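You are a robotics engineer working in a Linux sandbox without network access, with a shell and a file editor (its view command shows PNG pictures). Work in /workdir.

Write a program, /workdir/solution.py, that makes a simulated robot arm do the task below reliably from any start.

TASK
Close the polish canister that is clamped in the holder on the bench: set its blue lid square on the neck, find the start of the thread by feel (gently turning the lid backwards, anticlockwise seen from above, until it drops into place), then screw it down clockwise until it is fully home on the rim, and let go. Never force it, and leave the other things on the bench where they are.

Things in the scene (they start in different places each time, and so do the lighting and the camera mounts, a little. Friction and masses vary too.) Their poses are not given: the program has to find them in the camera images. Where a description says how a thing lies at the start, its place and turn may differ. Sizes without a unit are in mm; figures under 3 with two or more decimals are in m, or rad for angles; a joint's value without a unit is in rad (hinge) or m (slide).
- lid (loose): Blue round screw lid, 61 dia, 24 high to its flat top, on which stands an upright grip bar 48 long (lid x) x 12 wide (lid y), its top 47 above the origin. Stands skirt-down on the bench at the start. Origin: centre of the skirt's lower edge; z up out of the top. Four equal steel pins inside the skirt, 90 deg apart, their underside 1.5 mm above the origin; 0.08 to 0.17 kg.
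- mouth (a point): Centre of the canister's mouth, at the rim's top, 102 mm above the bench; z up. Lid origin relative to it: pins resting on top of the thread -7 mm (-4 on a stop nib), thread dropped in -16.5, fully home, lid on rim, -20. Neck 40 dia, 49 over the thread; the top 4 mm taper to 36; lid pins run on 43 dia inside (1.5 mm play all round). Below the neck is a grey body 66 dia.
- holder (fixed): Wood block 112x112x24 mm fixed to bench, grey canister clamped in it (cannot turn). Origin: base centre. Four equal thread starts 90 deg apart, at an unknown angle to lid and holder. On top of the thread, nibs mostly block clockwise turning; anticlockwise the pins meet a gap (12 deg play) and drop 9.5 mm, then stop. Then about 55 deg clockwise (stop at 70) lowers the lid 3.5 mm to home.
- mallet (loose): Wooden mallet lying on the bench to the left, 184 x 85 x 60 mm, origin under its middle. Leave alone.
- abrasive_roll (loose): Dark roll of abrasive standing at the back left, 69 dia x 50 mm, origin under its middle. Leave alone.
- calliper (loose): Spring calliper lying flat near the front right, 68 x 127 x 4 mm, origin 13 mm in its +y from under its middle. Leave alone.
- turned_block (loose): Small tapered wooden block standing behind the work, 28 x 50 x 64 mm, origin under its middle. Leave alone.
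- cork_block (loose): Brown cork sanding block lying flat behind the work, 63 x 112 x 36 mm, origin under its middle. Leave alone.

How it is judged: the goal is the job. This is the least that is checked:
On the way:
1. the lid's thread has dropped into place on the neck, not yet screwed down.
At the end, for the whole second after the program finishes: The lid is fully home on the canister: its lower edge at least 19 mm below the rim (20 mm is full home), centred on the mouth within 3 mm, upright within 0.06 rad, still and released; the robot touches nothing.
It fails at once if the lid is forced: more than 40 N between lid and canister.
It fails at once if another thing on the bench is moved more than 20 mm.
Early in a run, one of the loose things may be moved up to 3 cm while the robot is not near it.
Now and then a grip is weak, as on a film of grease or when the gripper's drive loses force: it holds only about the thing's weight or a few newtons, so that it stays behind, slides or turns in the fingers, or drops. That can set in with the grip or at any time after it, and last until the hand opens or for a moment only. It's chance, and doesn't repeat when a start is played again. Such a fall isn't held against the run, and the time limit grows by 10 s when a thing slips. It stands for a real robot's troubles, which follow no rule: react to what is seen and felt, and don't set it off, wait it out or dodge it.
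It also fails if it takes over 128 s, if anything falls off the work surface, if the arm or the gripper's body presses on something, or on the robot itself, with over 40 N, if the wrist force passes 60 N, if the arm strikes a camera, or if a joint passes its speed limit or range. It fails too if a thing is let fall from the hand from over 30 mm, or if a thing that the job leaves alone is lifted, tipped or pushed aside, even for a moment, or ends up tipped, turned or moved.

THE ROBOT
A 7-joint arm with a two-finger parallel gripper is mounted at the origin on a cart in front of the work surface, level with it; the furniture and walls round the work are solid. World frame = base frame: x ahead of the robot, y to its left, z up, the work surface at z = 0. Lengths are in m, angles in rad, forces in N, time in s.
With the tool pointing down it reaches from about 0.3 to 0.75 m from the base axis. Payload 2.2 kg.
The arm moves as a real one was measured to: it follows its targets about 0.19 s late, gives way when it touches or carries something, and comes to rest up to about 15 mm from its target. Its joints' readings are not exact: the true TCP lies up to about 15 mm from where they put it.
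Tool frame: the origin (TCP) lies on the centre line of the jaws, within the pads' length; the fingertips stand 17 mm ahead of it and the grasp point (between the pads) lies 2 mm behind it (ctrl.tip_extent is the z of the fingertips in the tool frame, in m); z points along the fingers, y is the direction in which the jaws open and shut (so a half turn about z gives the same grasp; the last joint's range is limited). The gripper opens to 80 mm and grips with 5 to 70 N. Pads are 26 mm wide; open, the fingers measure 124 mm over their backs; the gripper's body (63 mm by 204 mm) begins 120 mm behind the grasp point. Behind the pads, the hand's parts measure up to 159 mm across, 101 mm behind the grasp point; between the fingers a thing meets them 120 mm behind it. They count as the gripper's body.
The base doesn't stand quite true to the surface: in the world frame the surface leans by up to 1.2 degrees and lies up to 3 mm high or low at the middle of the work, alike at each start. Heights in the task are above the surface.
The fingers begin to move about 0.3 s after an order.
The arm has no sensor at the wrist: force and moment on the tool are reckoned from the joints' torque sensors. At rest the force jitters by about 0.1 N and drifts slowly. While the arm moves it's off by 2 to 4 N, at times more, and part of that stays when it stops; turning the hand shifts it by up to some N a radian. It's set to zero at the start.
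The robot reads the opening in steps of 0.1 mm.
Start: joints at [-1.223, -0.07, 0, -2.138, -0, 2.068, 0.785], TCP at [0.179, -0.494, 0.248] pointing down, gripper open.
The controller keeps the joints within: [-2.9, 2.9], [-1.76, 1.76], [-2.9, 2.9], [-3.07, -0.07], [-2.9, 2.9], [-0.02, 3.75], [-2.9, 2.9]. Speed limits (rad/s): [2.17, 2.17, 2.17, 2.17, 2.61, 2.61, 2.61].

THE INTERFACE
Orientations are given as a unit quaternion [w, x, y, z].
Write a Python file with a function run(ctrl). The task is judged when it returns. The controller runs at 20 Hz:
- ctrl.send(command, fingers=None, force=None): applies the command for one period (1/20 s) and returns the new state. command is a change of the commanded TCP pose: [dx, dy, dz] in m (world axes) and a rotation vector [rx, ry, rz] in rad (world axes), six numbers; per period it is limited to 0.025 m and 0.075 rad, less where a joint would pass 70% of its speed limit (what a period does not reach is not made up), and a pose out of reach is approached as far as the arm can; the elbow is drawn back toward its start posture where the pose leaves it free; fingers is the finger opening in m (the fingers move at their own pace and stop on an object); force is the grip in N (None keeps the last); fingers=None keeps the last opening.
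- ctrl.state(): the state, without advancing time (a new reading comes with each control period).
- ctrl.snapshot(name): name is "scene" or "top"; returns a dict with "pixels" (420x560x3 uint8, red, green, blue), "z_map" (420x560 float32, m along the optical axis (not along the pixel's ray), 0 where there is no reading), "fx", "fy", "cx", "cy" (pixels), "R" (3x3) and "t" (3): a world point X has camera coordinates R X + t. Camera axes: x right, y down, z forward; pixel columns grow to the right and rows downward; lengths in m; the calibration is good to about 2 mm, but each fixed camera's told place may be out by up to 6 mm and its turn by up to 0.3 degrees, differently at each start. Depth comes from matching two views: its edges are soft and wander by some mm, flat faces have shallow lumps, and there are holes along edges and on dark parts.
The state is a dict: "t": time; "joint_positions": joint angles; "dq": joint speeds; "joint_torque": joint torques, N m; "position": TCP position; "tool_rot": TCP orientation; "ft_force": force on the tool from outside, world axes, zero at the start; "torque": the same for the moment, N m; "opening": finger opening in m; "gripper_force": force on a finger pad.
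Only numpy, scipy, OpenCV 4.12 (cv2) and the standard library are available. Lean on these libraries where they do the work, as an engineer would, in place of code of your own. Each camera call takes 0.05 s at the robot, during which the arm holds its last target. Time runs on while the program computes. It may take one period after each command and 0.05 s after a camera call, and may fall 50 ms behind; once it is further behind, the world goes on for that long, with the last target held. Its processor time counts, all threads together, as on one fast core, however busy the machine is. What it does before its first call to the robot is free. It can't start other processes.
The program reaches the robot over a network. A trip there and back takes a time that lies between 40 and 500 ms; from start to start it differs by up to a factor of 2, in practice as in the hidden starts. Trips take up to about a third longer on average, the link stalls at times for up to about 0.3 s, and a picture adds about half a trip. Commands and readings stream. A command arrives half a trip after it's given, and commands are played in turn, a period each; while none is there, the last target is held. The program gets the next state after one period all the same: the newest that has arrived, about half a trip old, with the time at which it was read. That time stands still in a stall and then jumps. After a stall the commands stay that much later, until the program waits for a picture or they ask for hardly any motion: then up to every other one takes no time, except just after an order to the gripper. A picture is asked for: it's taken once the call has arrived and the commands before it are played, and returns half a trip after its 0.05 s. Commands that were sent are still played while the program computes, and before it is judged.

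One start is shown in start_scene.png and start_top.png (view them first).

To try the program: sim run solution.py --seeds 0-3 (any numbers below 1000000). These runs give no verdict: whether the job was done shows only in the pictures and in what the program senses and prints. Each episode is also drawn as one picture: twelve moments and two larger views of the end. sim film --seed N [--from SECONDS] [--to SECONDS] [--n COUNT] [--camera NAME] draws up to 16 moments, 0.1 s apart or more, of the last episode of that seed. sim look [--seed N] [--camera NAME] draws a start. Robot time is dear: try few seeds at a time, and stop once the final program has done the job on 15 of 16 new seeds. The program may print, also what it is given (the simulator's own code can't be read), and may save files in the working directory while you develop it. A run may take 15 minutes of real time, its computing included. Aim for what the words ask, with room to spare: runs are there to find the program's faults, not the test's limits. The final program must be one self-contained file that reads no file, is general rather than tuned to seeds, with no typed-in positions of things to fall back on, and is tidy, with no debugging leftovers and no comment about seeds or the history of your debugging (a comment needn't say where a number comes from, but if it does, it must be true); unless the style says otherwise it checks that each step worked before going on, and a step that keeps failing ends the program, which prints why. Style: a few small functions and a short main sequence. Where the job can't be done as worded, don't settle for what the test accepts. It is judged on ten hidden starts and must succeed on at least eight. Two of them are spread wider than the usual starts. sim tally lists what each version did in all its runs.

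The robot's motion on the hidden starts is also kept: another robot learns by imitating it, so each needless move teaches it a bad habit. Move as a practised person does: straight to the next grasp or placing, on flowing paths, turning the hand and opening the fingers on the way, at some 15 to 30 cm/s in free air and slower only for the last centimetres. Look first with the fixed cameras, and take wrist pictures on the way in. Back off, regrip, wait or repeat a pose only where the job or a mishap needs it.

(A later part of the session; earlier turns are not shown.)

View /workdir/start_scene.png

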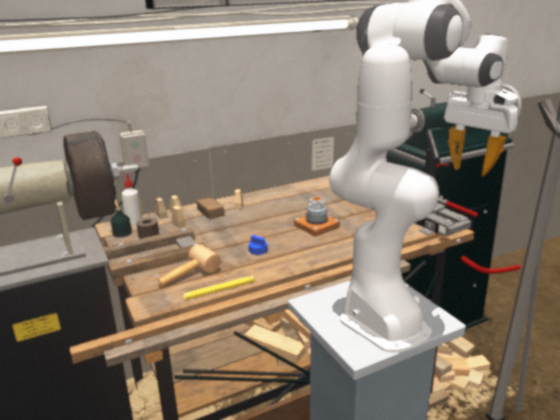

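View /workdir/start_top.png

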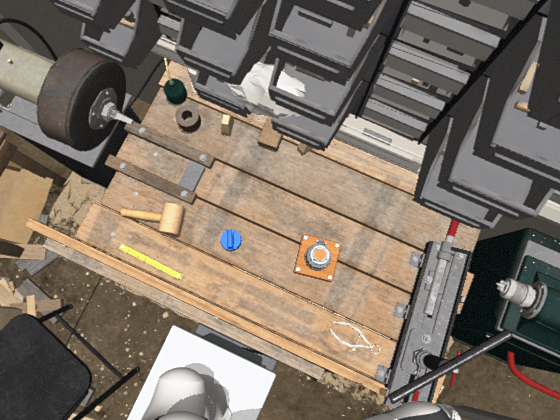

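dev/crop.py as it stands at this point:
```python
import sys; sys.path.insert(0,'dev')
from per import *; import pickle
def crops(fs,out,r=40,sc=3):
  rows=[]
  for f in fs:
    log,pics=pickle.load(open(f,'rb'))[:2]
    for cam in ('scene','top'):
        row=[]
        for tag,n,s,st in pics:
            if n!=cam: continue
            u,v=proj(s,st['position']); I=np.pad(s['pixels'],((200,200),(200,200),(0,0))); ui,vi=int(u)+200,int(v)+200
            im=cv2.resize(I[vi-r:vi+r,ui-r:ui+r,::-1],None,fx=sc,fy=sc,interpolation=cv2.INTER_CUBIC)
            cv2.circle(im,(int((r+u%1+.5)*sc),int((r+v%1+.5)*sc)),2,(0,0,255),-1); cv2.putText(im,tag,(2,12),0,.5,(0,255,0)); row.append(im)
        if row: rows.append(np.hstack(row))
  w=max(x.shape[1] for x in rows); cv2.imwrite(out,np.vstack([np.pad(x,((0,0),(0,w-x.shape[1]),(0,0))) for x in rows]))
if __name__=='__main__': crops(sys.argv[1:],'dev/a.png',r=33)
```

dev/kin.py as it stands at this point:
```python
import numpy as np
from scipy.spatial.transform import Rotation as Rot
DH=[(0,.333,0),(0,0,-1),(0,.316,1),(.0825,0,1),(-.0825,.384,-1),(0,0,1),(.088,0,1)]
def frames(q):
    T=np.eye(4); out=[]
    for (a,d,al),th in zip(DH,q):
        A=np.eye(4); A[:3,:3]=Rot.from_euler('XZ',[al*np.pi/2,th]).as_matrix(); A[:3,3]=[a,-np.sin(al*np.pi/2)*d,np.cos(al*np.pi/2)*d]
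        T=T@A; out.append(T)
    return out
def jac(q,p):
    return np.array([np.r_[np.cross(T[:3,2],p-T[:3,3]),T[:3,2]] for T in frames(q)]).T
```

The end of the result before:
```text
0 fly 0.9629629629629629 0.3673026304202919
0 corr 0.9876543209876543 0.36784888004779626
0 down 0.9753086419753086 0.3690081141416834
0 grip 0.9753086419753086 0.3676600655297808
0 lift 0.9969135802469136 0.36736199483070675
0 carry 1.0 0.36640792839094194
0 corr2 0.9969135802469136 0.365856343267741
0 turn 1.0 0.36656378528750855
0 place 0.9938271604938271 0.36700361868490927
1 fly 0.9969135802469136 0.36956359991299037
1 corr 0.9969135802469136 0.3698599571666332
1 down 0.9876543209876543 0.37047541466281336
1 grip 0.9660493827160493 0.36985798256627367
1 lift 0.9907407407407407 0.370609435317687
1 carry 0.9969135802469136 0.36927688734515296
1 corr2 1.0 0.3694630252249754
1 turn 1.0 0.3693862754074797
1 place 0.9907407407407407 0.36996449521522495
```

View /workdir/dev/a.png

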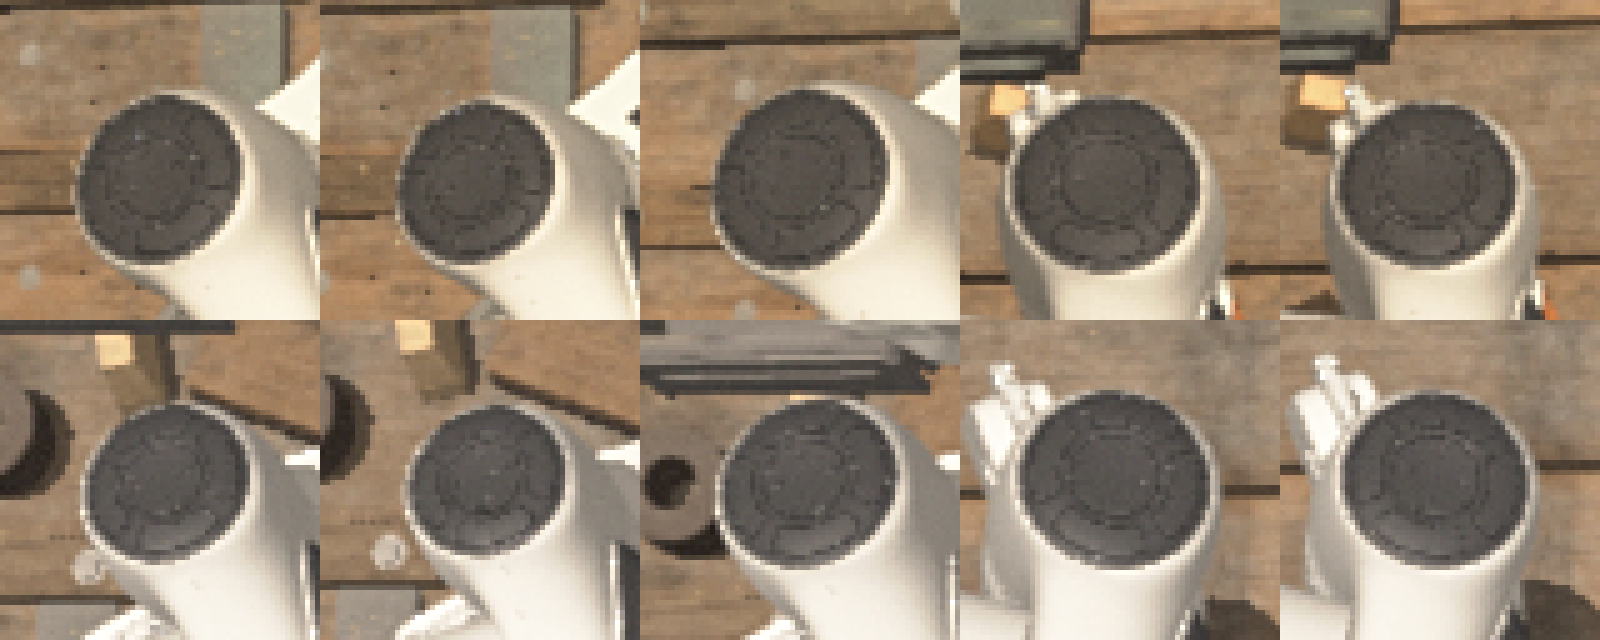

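```bash
cd /workdir; cat > dev/cap.py <<'E'
import sys; sys.path.insert(0,'dev')
from crop import *; from kin import *
np.set_printoptions(precision=1,suppress=True,linewidth=200)
for k in sys.argv[1:]:
  log,pics=pickle.load(open(k,'rb'))[:2]
  for tag,n,s,st in pics[2:]:
    if n!='top':continue
    q=st['joint_positions'].copy(); q[6]=0; T=frames(q)[-1]; Rw=T[:3,:3]
    P=st['position']-Rw[:,2]*.368
    W=cloud(s); L=(W-P)@Rw; g=s['pixels'].mean(-1)
    near=(np.linalg.norm(L[...,:2],axis=-1)<.06)&(abs(L[...,2])<.03)
    near=ndimage.binary_fill_holes(near)
    u,v=proj(s,P).astype(int); d=np.median(g[v-6:v+6,u-6:u+6])
    lab,_=ndimage.label(ndimage.binary_opening(near&(g<d*1.45),iterations=1)); m=ndimage.binary_fill_holes(lab==lab[v,u])
    e=ndimage.binary_erosion(m,iterations=4)&(s['z_map']>0); c=np.linalg.lstsq(np.c_[L[e][:,:2],np.ones(e.sum())],L[e][:,2],rcond=None)[0]
    n_=Rw@np.array([-.2,0,1]); r=rays(s)[m]; X=eye(s)+r*((P-eye(s))@n_/(r@n_))[:,None]
    cen=X.mean(0); Lc=(X-cen)@Rw
    print(k,tag.ljust(6),(cen-P)*1e3,(cen-P)@Rw*1e3,c*1e3,Lc.std(0)*2e3)
E
python3 dev/cap.py dev/log0.pkl dev/log1.pkl
```

```text
dev/log0.pkl fly    [-6.7  4.4  0.9] [-4.2 -6.9 -0.8] [237.  -20.8  -0.4] [31.1 34.   6.2]
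dev/log0.pkl corr   [-7.3  4.5  0.9] [-4.7 -7.2 -0.9] [219.7   7.1  -0.7] [30.9 33.6  6.2]
dev/log0.pkl down   [-7.1  4.6  0.9] [-4.5 -7.2 -0.9] [191.6   3.2  -1.8] [31.2 33.8  6.2]
dev/log0.pkl grip   [-6.8  4.1  0.8] [-4.4 -6.6 -0.9] [226.4 -51.8  -1.2] [31.4 33.3  6.3]
dev/log0.pkl lift   [-6.1  4.4  0.6] [-3.7 -6.6 -0.7] [190.5  49.1  -0. ] [31.8 33.2  6.4]
dev/log0.pkl carry  [-5.6  7.7  1.2] [-6.5 -6.9 -1.3] [127.3  27.3   0.9] [32.9 33.   6.6]
dev/log0.pkl corr2  [-5.9  7.6  1.3] [-6.8 -6.8 -1.4] [160.3  19.4   1.4] [32.2 33.3  6.4]
dev/log0.pkl turn   [-6.5  7.5  1.5] [-7.4 -6.7 -1.5] [123.9  35.4   0.7] [31.4 33.1  6.3]
dev/log0.pkl place  [-5.9  7.7  1.4] [-6.8 -6.9 -1.4] [ 90.1 -13.5   0.4] [32.6 33.2  6.5]
dev/log1.pkl fly    [ 2.6  0.5 -0.6] [2.6 0.3 0.5] [199.2  41.4  -2.8] [31.9 33.2  6.4]
dev/log1.pkl corr   [ 2.9 -0.3 -0.5] [2.7 1.1 0.5] [239.6  28.5  -2.7] [32.1 31.9  6.4]
dev/log1.pkl down   [ 2.4  0.4 -0.5] [2.4 0.2 0.5] [163.1  45.7  -3. ] [32.  33.   6.4]
dev/log1.pkl grip   [ 2.2 -1.5 -0.3] [1.8 2.  0.4] [194.5 -10.1  -2.7] [31.8 30.9  6.4]
dev/log1.pkl lift   [ 3.3  0.1 -0.6] [3.2 0.8 0.6] [135.6  -3.2  -3. ] [32.9 32.1  6.6]
dev/log1.pkl carry  [ 2.3  3.2 -0.3] [ 1.3 -3.7  0.3] [190.2 -21.5  -1.9] [31.1 33.1  6.2]
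dev/log1.pkl corr2  [ 3.1  3.7 -0.5] [ 1.9 -4.4  0.4] [198.8  51.   -2. ] [31.5 32.9  6.3]
dev/log1.pkl turn   [ 2.4  2.8 -0.4] [ 1.6 -3.4  0.3] [176.5 -21.2  -2.1] [31.3 33.   6.3]
dev/log1.pkl place  [ 2.9  3.1 -0.4] [ 1.9 -3.8  0.4] [189.5 -25.1  -2.4] [32.6 32.5  6.5]
```

```bash
cd /workdir; cat > dev/vis.py <<'E'
import cv2
import numpy as np
from scipy import ndimage
from scipy.optimize import least_squares
from scipy.spatial.transform import Rotation as Rot

LID_RADIUS, LID_TOP, BAR_TOP = 0.0305, 0.024, 0.047
BAR_LENGTH, BAR_WIDTH = 0.048, 0.012
RIM_HEIGHT = 0.102
CAP_HEIGHT, CAP_RADIUS, CAP_SLOPE = 0.370, 0.0335, 0.19
UP = np.array([0.0, 0.0, 1.0])
class Trouble(Exception): pass

def unit(angle):
    return np.stack([np.cos(angle), np.sin(angle)], -1)

class View:
    def __init__(self, shot):
        self.rgb = shot["pixels"].astype(np.float32)
        self.R, self.eye = shot["R"], -shot["R"].T @ shot["t"]
        self.focal = np.array([shot["fx"], shot["fy"]])
        self.centre = np.array([shot["cx"], shot["cy"]])
        depth = np.where(shot["z_map"] > 0, shot["z_map"], np.nan)
        pixels = np.dstack(np.indices(depth.shape)[::-1])
        self.cloud = self.eye + self.rays(pixels) * depth[..., None]

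    def rays(self, uv):
        xy = (uv - self.centre) / self.focal
        return xy @ self.R[:2] + self.R[2]

    def project(self, points):
        c = (points - self.eye) @ self.R.T
        return c[..., :2] / c[..., 2:] * self.focal + self.centre

    def hit(self, uv, point, normal):
        d = self.rays(uv)
        return self.eye + d * ((point - self.eye) @ normal / (d @ normal))[..., None]

    def sample(self, image, uv):
        return ndimage.map_coordinates(image, [uv[..., 1], uv[..., 0]], order=1)

    def over_bench(self):
        x, y, z = np.moveaxis(self.cloud, -1, 0)
        return (abs(x - 0.53) < 0.27) & (abs(y) < 0.42) & (abs(z) < 0.25)

def largest(mask):
    labels, n = ndimage.label(mask)
    if not n: return mask
    return labels == 1 + np.bincount(labels.ravel())[1:].argmax()

def centroid(mask):
    return np.array(ndimage.center_of_mass(mask)[::-1])

def find_bench(top):
    p = top.cloud[top.over_bench()]
    p = p[(abs(p[:, 0] - 0.52) < 0.18) & (abs(p[:, 2]) < 0.025)][::3]
    A = np.c_[p[:, :2], np.ones(len(p))]
    c = least_squares(lambda c: A @ c - p[:, 2], np.zeros(3), loss="cauchy", f_scale=0.003).x
    n = np.r_[-c[:2], 1]
    return c[2] * UP, n / np.linalg.norm(n)

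def outline(view, blob):
    """Sub-pixel outline of a blue blob: where the colour is half-way between it and what's beside."""
    v,u = np.nonzero(blob); v0,u0 = max(v.min()-8,0), max(u.min()-8,0)
    box = np.s_[v0:v.max()+9, u0:u.max()+9]
    blue = (view.rgb[..., 2] - view.rgb[..., 0])[box]; blob = blob[box]
    def level(mask):
        w = mask.astype(np.float32)
        return ndimage.gaussian_filter(blue*w, 1.5, truncate=8) / (ndimage.gaussian_filter(w, 1.5, truncate=8) + 1e-12)
    half = (level(ndimage.binary_erosion(blob, iterations=2)) + level(~ndimage.binary_dilation(blob, iterations=2))) / 2
    fine = cv2.resize(blue - half, None, fx=6, fy=6, interpolation=cv2.INTER_CUBIC)
    near = cv2.resize(ndimage.binary_dilation(blob, iterations=2).astype(np.uint8), None, fx=6, fy=6, interpolation=cv2.INTER_NEAREST)
    cs,_ = cv2.findContours((fine > 0) * near, cv2.RETR_EXTERNAL, cv2.CHAIN_APPROX_NONE)
    return (max(cs, key=len)[::3, 0] + 0.5) / 6 - 0.5 + [u0, v0]

def lid_distance(view, uv, origin, yaw, normal):
    """Signed distance in pixels from each point to the lid's silhouette."""
    frame = Rot.align_vectors(normal, UP)[0] * Rot.from_rotvec(yaw * UP)
    around = unit(np.linspace(0, 2 * np.pi, 72, endpoint=False))
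    skirt = [[*(LID_RADIUS * a), z] for a in around[::2] for z in (0, LID_TOP)]
    bar = [[x * BAR_LENGTH / 2, y * BAR_WIDTH / 2, z] for x in (-1, 1) for y in (-1, 1) for z in (LID_TOP/2, BAR_TOP)]
    return np.min([(uv @ around.T - (view.project(origin + frame.apply(part)) @ around.T).max(0)).max(1) for part in (skirt, bar)], axis=0)

def blue_blob(view):
    r,g,b = np.moveaxis(view.rgb,-1,0)
    blue = (b - np.maximum(r,g)) > 0.08 * (r+g+b) + 3
    labels,_ = ndimage.label(blue)
    core = largest(blue & view.over_bench())
    if core.sum() < 40: raise Trouble("no lid")
    return labels == labels[core][0]

def fit_lid(view, bench, yaw, dbg=None):
    point, normal = bench
    blob = blue_blob(view); uv = outline(view, blob)
    start = view.hit(centroid(blob), point + 0.015*normal, normal) - 0.015*normal
    flat = np.eye(3)[:2] - np.outer(normal[:2], UP) / normal[2]
    def res(x):
        return lid_distance(view, uv, start + x[:2] @ flat, x[2], normal) - x[3]
    def loss(x):
        r = res(x); 
        return np.r_[np.where(r<0, -0.4*np.sqrt(np.log1p((r/0.4)**2)), r), 2*x[3], 0.5*(x[2]-yaw)]
    fit = least_squares(loss, [0,0,yaw,0], x_scale=[.003,.003,.1,1], loss='soft_l1', f_scale=.5, ftol=1e-4)
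    x = fit.x
    if dbg is not None: dbg.append((uv,res(x)))
    return start + x[:2] @ flat, x[2], x[3], np.mean(abs(res(x))<.5)

def find_cap(top, state):
    tool = Rot.from_quat(state["tool_rot"], scalar_first=True)
    wrist = (tool * Rot.from_rotvec((np.pi/4 - state["joint_positions"][6]) * UP))
    told = state["position"] + wrist.apply([0,0,-CAP_HEIGHT])
    face = (wrist * Rot.from_rotvec([0,-CAP_SLOPE,0])).as_matrix()
    grey = top.rgb.mean(-1)
    spokes = unit(np.linspace(0, 2*np.pi, 90, endpoint=False)) @ face[:, :2].T
    centre = told
    for reach in (0.020, 0.004):
        radii = np.arange(CAP_RADIUS - reach, CAP_RADIUS + reach, 0.0002)
        uv = top.project(centre + spokes[:,None]*radii[:,None])
        line = top.sample(grey, uv)
        dark = np.median(line[:, :5])
        bright = line > 1.5*dark
        ok = bright.any(1) & ~bright[:,0]
        edge = (centre + spokes*radii[bright.argmax(1)][:,None])[ok]
        fit = least_squares(lambda x: np.linalg.norm(edge - centre - face[:,:2]@x[:2],axis=1)-CAP_RADIUS-x[2], np.zeros(3), loss='cauchy', f_scale=0.0007)
        centre = centre + face[:,:2]@fit.x[:2]
    rel = (top.cloud - centre) @ face
    on = (np.linalg.norm(rel[...,:2],axis=-1) < 0.75*CAP_RADIUS) & (abs(rel[...,2])<.03)
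    c = np.linalg.lstsq(np.c_[rel[on][:,:2],np.ones(on.sum())],rel[on][:,2],rcond=None)[0]
    centre = top.hit(top.project(centre), centre + np.median(rel[on][:,2])*face[:,2], face[:,2])
    return centre - told, fit.x[2], np.mean(abs(fit.fun)<.001), ok.sum(), c, wrist.inv().apply(centre-told)
E
cat > dev/t1.py <<'E'
import sys,pickle,time; sys.path.insert(0,'dev')
from vis import *
np.set_printoptions(precision=1,suppress=True,linewidth=200)
rows=[]
for k,yaw in ((0,.9),(1,.548)):
  log,pics=pickle.load(open(f'dev/log{k}.pkl','rb'))[:2]
  b=find_bench(View(pics[1][2])); print(b[0]*1e3,b[1]*1e3); row=[]
  for tag,n,s,st in pics:
    t0=time.time(); v=View(s)
    if n=='top' and tag:
        r=find_cap(v,st); print(k,tag.ljust(6),'cap',r[0]*1e3,r[5]*1e3,'%.1f %.2f'%(r[1]*1e3,r[2]),r[3],r[4]*1e3,'%.3f'%(time.time()-t0))
  for tag,n,s,st in pics:
    t0=time.time(); v=View(s)
    if (n=='scene' and (k==0 or tag in('','fly','corr','down','grip'))) or (n=='top' and (tag=='' or k==0 and tag in('lift','corr2'))):
        d=[]; o,y,g,q=fit_lid(v,b,yaw,d); print(k,tag.ljust(6),n,o*1e3,'%.3f %.2f %.2f %.3f'%(y,g,q,time.time()-t0))
        uv,r=d[0]; u0,v0=(uv.mean(0)-16).astype(int); im=cv2.resize(s['pixels'][v0:v0+32,u0:u0+32,::-1],None,fx=8,fy=8,interpolation=cv2.INTER_CUBIC)
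        for p,e in zip(uv,r): cv2.circle(im,tuple(((p-[u0,v0]+.5)*8).astype(int).tolist()),1,(0,255,0) if abs(e)<.25 else (0,0,255) if e>0 else (255,255,255),-1)
        rows.append(im)
rows+= [rows[0]*0]*(-len(rows)%7)
cv2.imwrite('dev/a.png',np.vstack([np.hstack(rows[i:i+7]) for i in range(0,len(rows),7)]))
E
OMP_NUM_THREADS=1 python3 dev/t1.py
```

View /workdir/dev/a.png

```text
[-0.  -0.  -7.4] [-11.5 -23.  999.7]
0 fly    cap [-5.1  5.7 -1.3] [-2.1 -7.3  1.4] -0.3 0.96 89 [ 47.7 -11.3   1.7] 0.026
0 corr   cap [-5.2  5.4 -0.7] [-2.4 -7.1  0.7] -0.3 0.92 90 [25.5 14.1  1.2] 0.025
0 down   cap [-5.7  5.3  0.3] [-2.9 -7.3 -0.3] -0.3 0.90 89 [5.1 6.8 0.2] 0.025
0 grip   cap [-5.4  5.5 -0.5] [-2.6 -7.2  0.4] -0.3 0.93 89 [ 35.1 -47.4   1. ] 0.026
0 lift   cap [-4.7  5.4 -1.3] [-1.9 -6.9  1.2] -0.2 0.93 89 [-5.2 52.4  1.6] 0.025
0 carry  cap [-4.5  7.9 -2.2] [-5.5 -7.2  2.1] -0.5 0.93 90 [-73.4  30.4   3.1] 0.025
0 corr2  cap [-4.4  7.8 -2.5] [-5.4 -7.2  2.5] -0.5 0.96 90 [-36.6  20.3   3.4] 0.025
0 turn   cap [-4.5  7.8 -2. ] [-5.5 -7.1  2. ] -0.5 0.94 90 [-64.6  35.    2.9] 0.026
0 place  cap [-4.9  8.  -2. ] [-5.9 -7.3  2. ] -0.6 0.93 90 [-108.1  -17.7    3.2] 0.025
0        scene [441.8 203.1   2.3] 0.851 -0.63 1.00 0.035
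0        top [445.8 204.3   2.4] 0.700 -0.74 1.00 0.037
0 fly    scene [462.3 194.    2.4] 0.919 -0.69 0.81 0.023
0 corr   scene [463.2 193.9   2.4] 0.947 -0.62 0.80 0.024
0 down   scene [467.7 194.9   2.5] 0.631 -0.42 0.52 0.033
0 grip   scene [461.2 201.2   2.5] 0.653 -0.56 0.59 0.028
0 lift   scene [460.8 201.2   2.5] 1.147 -0.58 0.93 0.024
0 lift   top [466.4 201.8   2.6] 0.784 -0.70 0.90 0.025
0 carry  scene [462.3 200.5   2.5] 0.980 -0.55 0.96 0.029
0 corr2  scene [462.1 200.6   2.5] 0.851 -0.57 0.97 0.027
0 corr2  top [466.3 201.7   2.6] 0.873 -0.74 0.99 0.029
0 turn   scene [462.1 200.6   2.5] 0.852 -0.57 0.97 0.025
0 place  scene [462.1 200.6   2.5] 0.857 -0.58 0.97 0.024
[-0.  -0.  -6.1] [-10.9 -17.2 999.8]
1 fly    cap [2.9 0.8 0.1] [ 3.   0.1 -0.2] -0.4 0.91 85 [ 4.8 45.1 -0.7] 0.024
1 corr   cap [3.  0.9 0. ] [ 3.1  0.  -0. ] -0.4 0.93 86 [37.5 25.3 -0.5] 0.023
1 down   cap [2.6 0.6 0.3] [ 2.7  0.2 -0.3] -0.4 0.90 89 [-26.7  42.3  -0.9] 0.024
1 grip   cap [2.7 0.6 0.1] [ 2.7  0.1 -0.1] -0.4 0.93 90 [  7.  -20.4  -0.5] 0.024
1 lift   cap [3.1 0.7 0.6] [ 3.2  0.2 -0.6] -0.2 0.98 90 [-61.1  -5.5  -1.2] 0.024
1 carry  cap [ 3.9  2.5 -0.9] [ 3.  -3.5  0.8] -0.4 0.91 89 [ -3.3 -29.5   0.1] 0.024
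1 corr2  cap [ 4.   2.4 -0.6] [ 3.2 -3.4  0.5] -0.3 0.88 90 [12.1 53.1 -0.1] 0.024
1 turn   cap [ 4.   2.4 -0.6] [ 3.2 -3.4  0.5] -0.3 0.88 90 [-16.4 -24.8  -0.1] 0.024
1 place  cap [ 3.7  2.3 -0.4] [ 2.9 -3.2  0.4] -0.3 0.94 90 [ -7.8 -25.2  -0.3] 0.025
1        scene [538.2 137.8   2.1] 0.580 -0.53 1.00 0.028
1        top [561.1 137.9   2.4] 0.513 -0.65 1.00 0.028
1 fly    scene [538.4 122.4   1.9] 0.509 -0.51 0.96 0.029
1 corr   scene [538.7 122.4   1.9] 0.509 -0.51 0.94 0.035
1 down   scene [535.1 130.5   2. ] 0.483 -0.68 0.75 0.025
1 grip   scene [533.6 138.1   2.1] 0.385 -0.53 0.77 0.028
```

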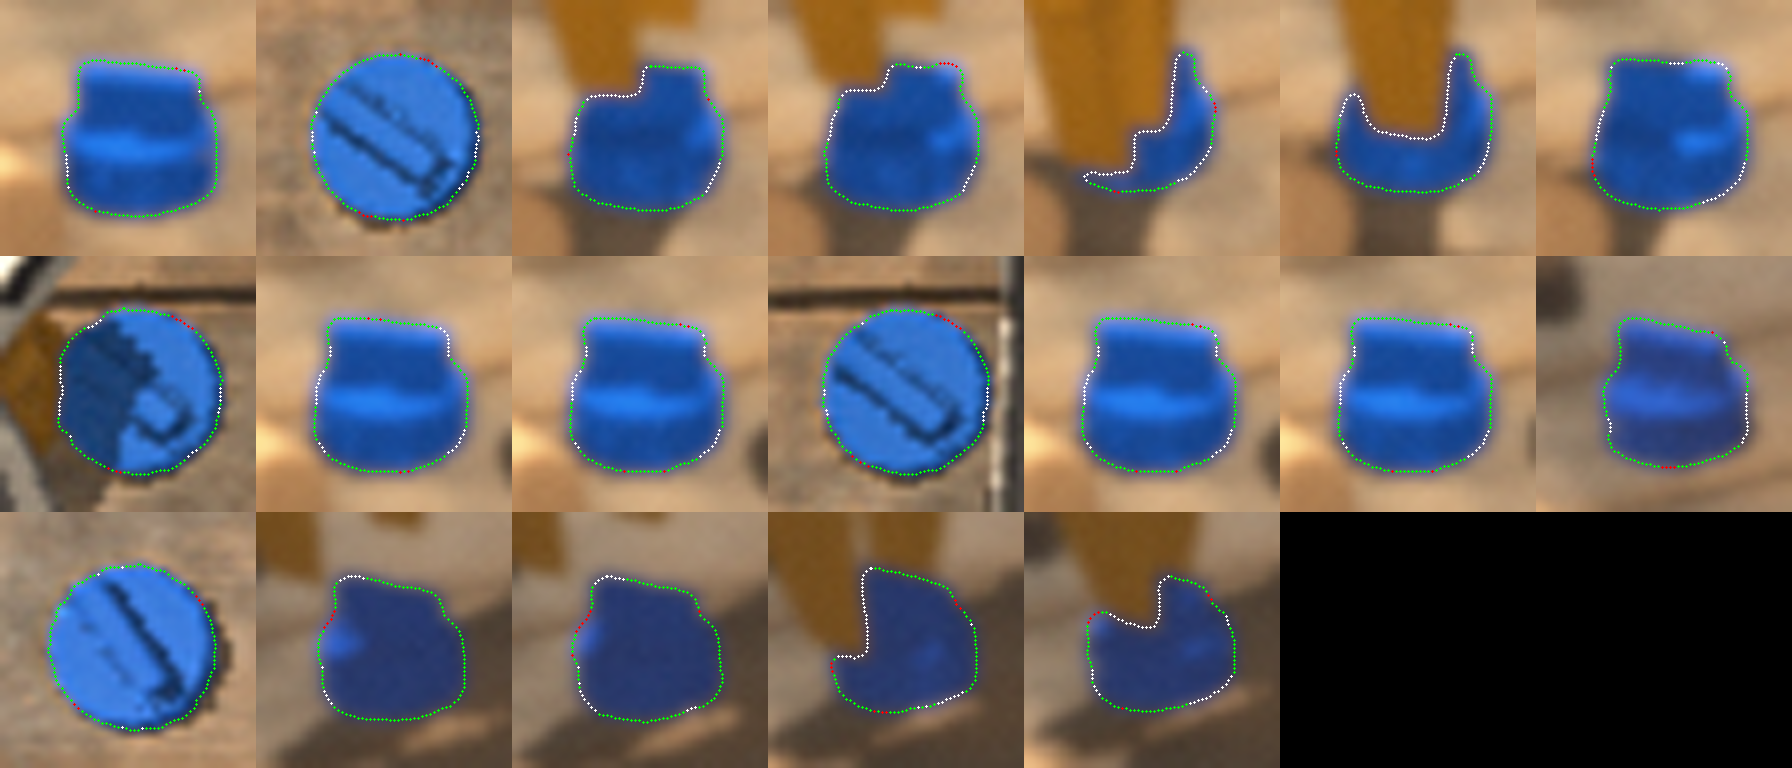

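```bash
cd /workdir; cat > dev/shape.py <<'E'
import sys,pickle; sys.path.insert(0,'dev')
import vis; from vis import *
data=[]
for k in range(4):
    o=pickle.load(open(f'dev/snap{k}.pkl','rb')); b=find_bench(View(o[0][1]))
    for n,s in o[:2]:
        v=View(s); yaw=[.548,.526,.903,2.0][k]; p,y,g,q=fit_lid(v,b,yaw); data.append((v,outline(v,blue_blob(v)),p,yaw,b[1])); print(n,p,y,yaw,g)
def res(x):
    vis.LID_RADIUS,vis.BAR_LENGTH,vis.BAR_WIDTH=x[:3]*1e-3
    return np.concatenate([lid_distance(v,uv,p+np.r_[x[5+2*i:7+2*i],0]*1e-3,y,n)-x[3+i%2] for i,(v,uv,p,y,n) in enumerate(data)])
f=least_squares(res,np.r_[30,48,12,0,0,np.zeros(16)]); print(f.x.round(2),f.fun.std())
E
python3 dev/shape.py
```

```text
top [0.56107304 0.13782855 0.00260518] 0.5334860021100017 0.548 -0.6479449018252753
scene [0.53842234 0.13793991 0.00230548] 0.502973083112475 0.548 -0.48384132238572986
top [0.48148703 0.16272295 0.00358664] -0.08935351917901681 0.526 -0.6911282803136675
scene [0.48158165 0.17110554 0.00369295] 0.5515429778265359 0.526 -0.6451785326326646
top [0.44579166 0.20420544 0.00238248] 0.8743354490944877 0.903 -0.7355357804189392
scene [0.44178021 0.20309071 0.00231433] 0.8505303037444113 0.903 -0.621200910887368
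top [0.58874313 0.09691086 0.00481756] 1.5514498761235738 2.0 -0.6845877173507338
scene [0.56162692 0.11003241 0.00464631] 2.0621736130414514 2.0 -0.6390500992381256
[ 2.955e+01  4.606e+01  1.127e+01 -4.000e-01 -4.300e-01  1.000e-02
  1.000e-02 -3.400e-01  1.900e-01  1.000e-02 -2.000e-02  2.100e-01
  1.500e-01  3.000e-02  9.000e-02 -0.000e+00  4.000e-02  6.000e-02
  3.000e-02  1.200e-01 -0.000e+00] 0.1992097433671897
```

```bash
cd /workdir; cat > dev/head.py <<'E'
"""Close the polish canister: pick up the lid, set it on the neck, find the thread, screw it home.

All places are measured in the top camera's frame. The arm's own readings are tied to that frame
by the round dark cap above its wrist, and the scene camera watches the lid when the arm hides it.
"""
import cv2
import numpy as np
from scipy import ndimage
from scipy.interpolate import BPoly
from scipy.optimize import least_squares
from scipy.spatial.transform import Rotation as Rot

UP = np.array([0.0, 0.0, 1.0])
FLAT = np.array([1.0, 1.0, 0.0])
PERIOD = 0.05

LID_RADIUS, LID_TOP = 0.0295, 0.024  # the radius is that of the outline seen in pictures
BAR_LENGTH, BAR_WIDTH, BAR_TOP = 0.047, 0.012, 0.047
RIM_HEIGHT = 0.102
CAP_HEIGHT, CAP_RADIUS, CAP_SLOPE = 0.371, 0.033, 0.19  # the wrist cap, relative to the TCP


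class Trouble(Exception):
    """A step did not work."""


# ---------------------------------------------------------------- seeing

class View:
    """One picture and its camera's geometry."""

    def __init__(self, shot):
        self.rgb = shot["pixels"].astype(np.float32)
        self.R, self.eye = shot["R"], -shot["R"].T @ shot["t"]
        self.focal = np.array([shot["fx"], shot["fy"]])
        self.centre = np.array([shot["cx"], shot["cy"]])
        depth = np.where(shot["z_map"] > 0, shot["z_map"], np.nan)
        self.cloud = self.eye + self.rays(np.dstack(np.indices(depth.shape)[::-1])) * depth[..., None]
        x, y, z = np.moveaxis(self.cloud, -1, 0)
        self.in_reach = (abs(x - 0.53) < 0.27) & (abs(y) < 0.42) & (abs(z - 0.1) < 0.15)

    def rays(self, uv):
        return (uv - self.centre) / self.focal @ self.R[:2] + self.R[2]

    def project(self, points):
        c = (points - self.eye) @ self.R.T
        return c[..., :2] / c[..., 2:] * self.focal + self.centre

    def hit(self, uv, point, normal):
        """Where a pixel's ray meets the plane through point."""
        ray = self.rays(uv)
        return self.eye + ray * ((point - self.eye) @ normal) / (ray @ normal)


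def circle(n):
    angles = np.linspace(0, 2 * np.pi, n, endpoint=False)
    return np.c_[np.cos(angles), np.sin(angles)]


def largest(mask):
    labels, n = ndimage.label(mask)
    return labels == 1 + np.bincount(labels.ravel())[1:].argmax() if n else mask


def centroid(mask):
    return np.argwhere(mask).mean(0)[::-1]


def find_bench(top):
    """The bench's plane: a point on it and its normal."""
    p = top.cloud[top.in_reach]
    p = p[(abs(p[:, 0] - 0.52) < 0.18) & (abs(p[:, 2]) < 0.025)][::3]
    A = np.c_[p[:, :2], np.ones(len(p))]
    c = least_squares(lambda c: A @ c - p[:, 2], np.zeros(3), loss="cauchy", f_scale=0.003).x
    normal = np.r_[-c[:2], 1]
    return c[2] * UP, normal / np.linalg.norm(normal)


def find_mouth(top, bench):
    """The centre of the disc of orange polish that shows at the rim's height."""
    point, normal = bench
    red, _, blue = np.moveaxis(top.rgb, -1, 0)
    high = top.in_reach & (abs((top.cloud - point) @ normal - RIM_HEIGHT) < 0.018)
    labels, n = ndimage.label(ndimage.binary_opening(high))
    warmth = (red - blue) / (top.rgb.sum(-1) + 30)
    for k in np.argsort(-np.bincount(labels.ravel())[1:])[:4] + 1:
        neck = ndimage.binary_fill_holes(labels == k)
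        disc = largest(neck & (warmth > 0.65 * np.percentile(warmth[neck], 90)))
        if 50 < disc.sum() < 0.7 * neck.sum():
            return top.hit(centroid(disc), point + RIM_HEIGHT * normal, normal)
    raise Trouble("the canister's mouth is not in view")


def lid_blob(view):
    red, green, blue = np.moveaxis(view.rgb, -1, 0)
    is_blue = blue - np.maximum(red, green) > 0.08 * (red + green + blue) + 3
    core = largest(is_blue & view.in_reach)
    if core.sum() < 40:
        raise Trouble("the lid is not in view")
    labels, _ = ndimage.label(is_blue)
    return labels == labels[core][0]


def outline(view, blob, zoom=6):
    """Sub-pixel edge of a blue blob: where the colour is half-way to that of its surroundings."""
    (v0, u0), (v1, u1) = np.maximum(np.argwhere(blob).min(0) - 8, 0), np.argwhere(blob).max(0) + 9
    blue, blob = (view.rgb[..., 2] - view.rgb[..., 0])[v0:v1, u0:u1], blob[v0:v1, u0:u1]
    near, inside = ndimage.binary_dilation(blob, iterations=2), ndimage.binary_erosion(blob, iterations=2)
    for mask in inside, ~near:
        total, weight = (ndimage.gaussian_filter(x * mask, 1.5, truncate=8) for x in (blue, 1.0))
        if mask is inside:
            level = total / (weight + 1e-12)
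    half = (level + total / (weight + 1e-12)) / 2
    fine = cv2.resize(np.where(near, blue - half, -50), None, fx=zoom, fy=zoom, interpolation=cv2.INTER_CUBIC)
    contours, _ = cv2.findContours(np.uint8(fine > 0), cv2.RETR_EXTERNAL, cv2.CHAIN_APPROX_NONE)
    return (max(contours, key=len)[::3, 0] + 0.5) / zoom - 0.5 + [u0, v0]


def lid_distance(view, uv, origin, yaw):
    """Signed distance, in pixels, from each of uv to the silhouette of an upright lid."""
    skirt = np.vstack([np.c_[LID_RADIUS * circle(36), np.full(36, z)] for z in (0, LID_TOP)])
    bar = [[x * BAR_LENGTH / 2, y * BAR_WIDTH / 2, z] for x in (-1, 1) for y in (-1, 1) for z in (0.01, BAR_TOP)]
    sides = circle(72).T
    reach = [(view.project(origin + Rot.from_rotvec(yaw * UP).apply(part)) @ sides).max(0) for part in (skirt, bar)]
    return np.min([(uv @ sides - r).max(1) for r in reach], axis=0)


def find_lid(view, bench, yaw):
    """Origin and yaw of the lid standing on the bench, from its outline, which may be partly hidden."""
    point, normal = bench
    blob = lid_blob(view)
    uv = outline(view, blob)
    guess = view.hit(centroid(blob), point + 0.015 * normal, normal) - 0.015 * normal
    along = np.eye(3)[:2] - np.outer(normal[:2] / normal[2], UP)

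    def misfit(x):
        r = lid_distance(view, uv, guess + x[:2] @ along, x[2]) - x[3]
        hidden = -0.4 * np.sqrt(np.log1p((r / 0.4) ** 2))  # an edge inside the silhouette counts for little
        return np.r_[np.where(r < 0, hidden, r), 2 * (x[2] - yaw), 5 * (x[3] + 0.4)]

    fit = least_squares(misfit, [0, 0, yaw, -0.4], x_scale=[0.003, 0.003, 0.1, 1], ftol=1e-4)
    return guess + fit.x[:2] @ along, fit.x[2], np.mean(abs(fit.fun) < 0.4)


def bar_yaw(top):
    """The direction of the grip bar, from the edges inside the lid's outline."""
    blob = lid_blob(top)
    inner, shade = ndimage.binary_erosion(blob, iterations=2), top.rgb[..., 2]
    slope = cv2.Scharr(shade, -1, 1, 0)[inner] + 1j * cv2.Scharr(shade, -1, 0, 1)[inner]
    angle = np.angle((slope ** 2).sum()) / 2 + np.pi / 2
    a, b = (top.hit(centroid(blob) + k * np.array([np.cos(angle), np.sin(angle)]), 0 * UP, UP) for k in (0, 1))
    return azimuth(b - a)


def arm_error(top, state):
    """Where the top camera sees the wrist's cap, less where the joint readings put it."""
    wrist = Rot.from_quat(state["tool_rot"], scalar_first=True)
    wrist = wrist * Rot.from_rotvec((np.pi / 4 - state["joint_positions"][6]) * UP)
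    centre = told = state["position"] - CAP_HEIGHT * wrist.apply(UP)
    face = (wrist * Rot.from_euler("y", -CAP_SLOPE)).as_matrix()
    spokes, grey = circle(90) @ face[:, :2].T, top.rgb.mean(-1)
    for span in 0.022, 0.004:
        radii = np.arange(CAP_RADIUS - span, CAP_RADIUS + span, 0.0002)
        uv = top.project(centre + spokes[:, None] * radii[:, None])
        lines = ndimage.map_coordinates(grey, [uv[..., 1], uv[..., 0]], order=1)
        bright = lines > 1.5 * np.median(lines[:, :5])
        edge = (spokes * radii[bright.argmax(1), None])[bright.any(1) & ~bright[:, 0]] @ face[:, :2]
        fit = least_squares(lambda c: np.linalg.norm(edge - c, axis=1) - CAP_RADIUS, np.zeros(2),
                            loss="cauchy", f_scale=0.0007)
        centre = centre + face[:, :2] @ fit.x
    local = (top.cloud - centre) @ face
    on_cap = (np.linalg.norm(local[..., :2], axis=-1) < 0.75 * CAP_RADIUS) & (abs(local[..., 2]) < 0.03)
    if np.sum(abs(fit.fun) < 0.001) < 35 or on_cap.sum() < 50:
        return None
    return top.hit(top.project(centre), centre + np.median(local[on_cap, 2]) * face[:, 2], face[:, 2]) - told


# ---------------------------------------------------------------- moving

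def azimuth(v):
    return np.arctan2(v[1], v[0])


def wrap(angle, period=2 * np.pi):
    return (angle + period / 2) % period - period / 2


class Arm:
    """Keeps the commanded pose of a hand that points down at the bench, and the newest readings."""

    def __init__(self, ctrl):
        self.ctrl, self.state = ctrl, ctrl.state()
        self.goal = self.position.copy()
        self.rotation = Rot.from_quat(self.state["tool_rot"], scalar_first=True)
        self.goal_yaw = azimuth(self.rotation.apply([1, 0, 0]))
        self.lean = Rot.identity()

    position = property(lambda self: self.state["position"])
    opening = property(lambda self: self.state["opening"])

    @property
    def yaw(self):
        x = Rot.from_quat(self.state["tool_rot"], scalar_first=True).apply([1, 0, 0])
        return self.goal_yaw + wrap(azimuth(x) - self.goal_yaw)

    def step(self, goal=None, yaw=None, **grip):
        goal = self.goal if goal is None else goal
        yaw = self.goal_yaw if yaw is None else yaw
        rotation = self.lean * Rot.from_euler("xz", [np.pi, yaw])
        turn = (rotation * self.rotation.inv()).as_rotvec()
        self.state = self.ctrl.send(np.r_[goal - self.goal, turn], **grip)
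        self.goal, self.goal_yaw, self.rotation = goal, yaw, rotation

    def wait(self, seconds, **grip):
        for _ in range(round(seconds / PERIOD)):
            self.step(**grip)

    def glide(self, *points, yaw=None, speed=0.28, **grip):
        """Follow the Bezier curve from here through the control points, easing in and out."""
        curve = BPoly(np.array([self.goal, *points])[:, None], [0, 1])(np.linspace(0, 1, 100))
        run = np.r_[0, np.cumsum(np.linalg.norm(np.diff(curve, axis=0), axis=1) + 1e-9)]
        yaw0, turn = self.goal_yaw, 0 if yaw is None else yaw - self.goal_yaw
        cruise = max(run[-1] / speed, abs(turn) / 1.2, 0.3)
        ramp = np.hanning(round(min(cruise, 0.5) / PERIOD) + 2)
        pace = np.convolve(np.ones(round(cruise / PERIOD)), ramp[1:-1])
        for share in np.cumsum(pace) / pace.sum():
            self.step(np.array([np.interp(share * run[-1], run, c) for c in curve.T]), yaw0 + share * turn, **grip)

    def look(self, camera):
        shot = self.ctrl.snapshot(camera)
        self.state = self.ctrl.state()
        return View(shot)
E
cat > dev/rec.py <<'E'

# ---- dev recorder
import pickle as _pk, os as _os, sys as _sys
_run=run
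class _Rec:
    def __init__(s,c):
        s.c=c; s.tip_extent=c.tip_extent; s.log=[]; s.pics=[]; st=c.state(); s.p=st['position'].copy(); s.R=Rot.from_quat(st['tool_rot'],scalar_first=True)
    def tag(s):
        f=_sys._getframe(2)
        while 'self' in f.f_locals or f.f_code.co_name.startswith('<'): f=f.f_back
        return f.f_locals.get('TAG',f.f_code.co_name)
    def state(s): return s.c.state()
    def send(s,cmd,**k):
        st=s.c.send(cmd,**k); s.p=s.p+cmd[:3]; s.R=Rot.from_rotvec(cmd[3:])*s.R
        s.log.append(dict(st,cp=s.p,cR=s.R.as_quat(),tag=s.tag(),k=k)); return st
    def snapshot(s,n):
        x=s.c.snapshot(n); s.pics.append((s.tag(),n,x,s.c.state())); return x
def run(ctrl):
    r=_Rec(ctrl); np.set_printoptions(precision=4,suppress=True)
    try: _run(r)
    finally:
        s=r.pics[0][2]; name='dev/L%04d.pkl'%(int(abs(s['t']).sum()*1e6)%10000); print(name)
        _pk.dump((r.log,r.pics),open(name,'wb'))
E
cat > dev/e2.py <<'E'

def run(ctrl):
    arm=Arm(ctrl)
    top=arm.look('top'); scene=arm.look('scene')
    bench=find_bench(top); mouth=find_mouth(top,bench); yaw=bar_yaw(top); lid,_,q=find_lid(top,bench,yaw)
    l2,y2,q2=find_lid(scene,bench,yaw); shift=lid-l2
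    print('lid',lid,yaw,y2,q,q2,'mouth',mouth,'shift',shift)
    arm.lean=Rot.align_vectors(bench[1],UP)[0]
    yaw=azimuth(lid)+.535+wrap(yaw-azimuth(lid)-.535,np.pi)
    H=LID_TOP+ctrl.tip_extent
    TAG='fly'; hover=lid+.11*UP
    arm.glide(arm.goal*[1,0,1]+[.2,-.2,0],hover+.12*UP,hover,yaw=yaw,fingers=.04,force=40); arm.wait(.1)
    scene=arm.look('scene'); top=arm.look('top')
    lid,y2,q=find_lid(scene,bench,yaw); lid=lid+shift; err=arm_error(top,arm.state); print('lid',lid,y2-yaw,q,'err',err)
    TAG='down'; tgt=lid+H*UP-err+(arm.goal-arm.position)*FLAT
    arm.glide(tgt+.04*UP,tgt+.002*UP,yaw=y2,speed=.12)
    for i in range(60):
        if arm.state['gripper_force']>.4: break
        arm.step(arm.goal-.0004*UP)
    TAG='grip'; print('touch',arm.position+err-lid-H*UP)
    arm.wait(.8,fingers=0,force=40); scene=arm.look('scene')
    lid,y2,q=find_lid(scene,bench,arm.yaw); lid=lid+shift
    held=lid-(arm.position+err); print('held',held,q,arm.opening,arm.state['gripper_force'],arm.state['joint_positions'][6])
    zoff=arm.position[2]-lid[2]
    TAG='carry'; turn=azimuth(mouth)-azimuth(lid); held=Rot.from_rotvec(turn*UP).apply(held)
    q7=arm.state['joint_positions'][6]; yaw=arm.goal_yaw+turn+q7-np.clip(q7,-.9,1.5)
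    hover=mouth+.02*UP-held-err
    arm.glide(arm.goal+.17*UP,hover+.06*UP,hover,yaw=yaw); arm.wait(.2)
    top=arm.look('top'); e2=arm_error(top,arm.state); print('err2',e2); scene=arm.look('scene')
    seat=mouth-held-e2; seat[2]=mouth[2]+zoff
    TAG='place'; 
    arm.glide(seat+.008*UP+arm.goal-arm.position,speed=.05)
    for i in range(120):
        if arm.position[2]-arm.goal[2]>.016 and i>10: break
        arm.step(arm.goal-.0005*UP+(.04*(seat-arm.position)*FLAT if arm.position[2]>seat[2] and i>6 else 0))
    arm.wait(.8,force=12,fingers=0); print('placed',arm.position-seat); arm.look('scene')
    TAG='back'; y0=arm.yaw
    for i in range(150):
        if arm.position[2]-seat[2]<-.012 or arm.goal_yaw-arm.yaw>np.radians(16): break
        g=arm.goal.copy(); g[2]+=np.clip(.1*(arm.position[2]-.012-g[2]),-.001,.001)
        arm.step(g,arm.goal_yaw+np.radians(14)*PERIOD)
    TAG='relax'; print('back',np.degrees(arm.yaw-y0),arm.position-seat)
    if arm.position[2]-seat[2]<-.009:
      arm.glide(arm.goal*FLAT+(seat[2]-.028)*UP,yaw=arm.yaw-.03); arm.wait(.6);  y0=arm.yaw; print('dropped',arm.position-seat); arm.look('scene')
      TAG='screw'
      for i in range(130):
        if arm.yaw-arm.goal_yaw>np.radians(15) or arm.opening>.0135: break
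        arm.step(arm.goal-.00003*UP,arm.goal_yaw-np.radians(14)*PERIOD)
      TAG='hold';arm.wait(.7); print('screwed',np.degrees(arm.yaw-y0),arm.position-seat)
    TAG='open';arm.wait(.6,fingers=.04); arm.glide(arm.goal+.1*UP); arm.look('scene')
E
cat dev/head.py dev/e2.py dev/rec.py > dev/x.py; sim run dev/x.py --seeds 2-3
```

```text
seed 2: ran (33.77 s, 0.08 s of it while the program computed)
  peaks (forces smoothed over 0.04 s; joint_speed as a share of its limit): {'wrist_N': 14.82, 'joint_speed': 0.3}
  printed:
    lid [0.5886 0.0966 0.0048] 2.0000601856587625 2.1023541519640414 0.9159663865546218 0.954954954954955 mouth [ 0.5277 -0.1293  0.1012] shift [ 0.0276 -0.0131  0.0002]
    lid [0.603  0.1067 0.0053] 0.06958900218913078 0.9174311926605505 err [0.0024 0.0014 0.002 ]
    touch [-0.0043 -0.0012  0.0012]
    held [-0.0016  0.0008 -0.0426] 0.6956521739130435 0.00986 40.40198705974035 -1.0626187873159605
    err2 [0.0038 0.0016 0.0004]
    placed [ 0.0021 -0.0002 -0.0061]
    back 67.57984203171904 [-0.0037 -0.0025 -0.014 ]
    dropped [-0.0032 -0.0042 -0.0173]
    screwed -90.88704265525928 [ 0.0056  0.     -0.0172]
    dev/L2677.pkl
seed 3: ran (34.11 s, 0.07 s of it while the program computed)
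  peaks (forces smoothed over 0.04 s; joint_speed as a share of its limit): {'wrist_N': 17.14, 'joint_speed': 0.3}
  printed:
    lid [0.4814 0.1626 0.0036] -2.6172462475558467 -2.6431059921411544 0.9583333333333334 0.9831932773109243 mouth [ 0.4604 -0.2351  0.1003] shift [ 0.0002 -0.0085 -0.0001]
    lid [0.499  0.1561 0.0037] -0.061132768437502316 0.9322033898305084 err [-0.0012 -0.0029 -0.0007]
    touch [-0.0004 -0.0035 -0.0005]
    held [-0.0015  0.0081 -0.04  ] 0.6178861788617886 0.009976 40.39905274687044 0.663715337919999
    err2 [-0.0002 -0.0019  0.0004]
    placed [ 0.0028 -0.0016 -0.0057]
    back 61.4015112325004 [ 0.0013 -0.0058 -0.0134]
    dropped [ 0.002  -0.0067 -0.0192]
    screwed -90.65570729183624 [ 0.0025  0.0037 -0.019 ]
    dev/L1200.pkl
seed 2 drawn, picture: /workdir/pics/film_8_2.png
seed 3 drawn, picture: /workdir/pics/film_8_3.png
2 run
```

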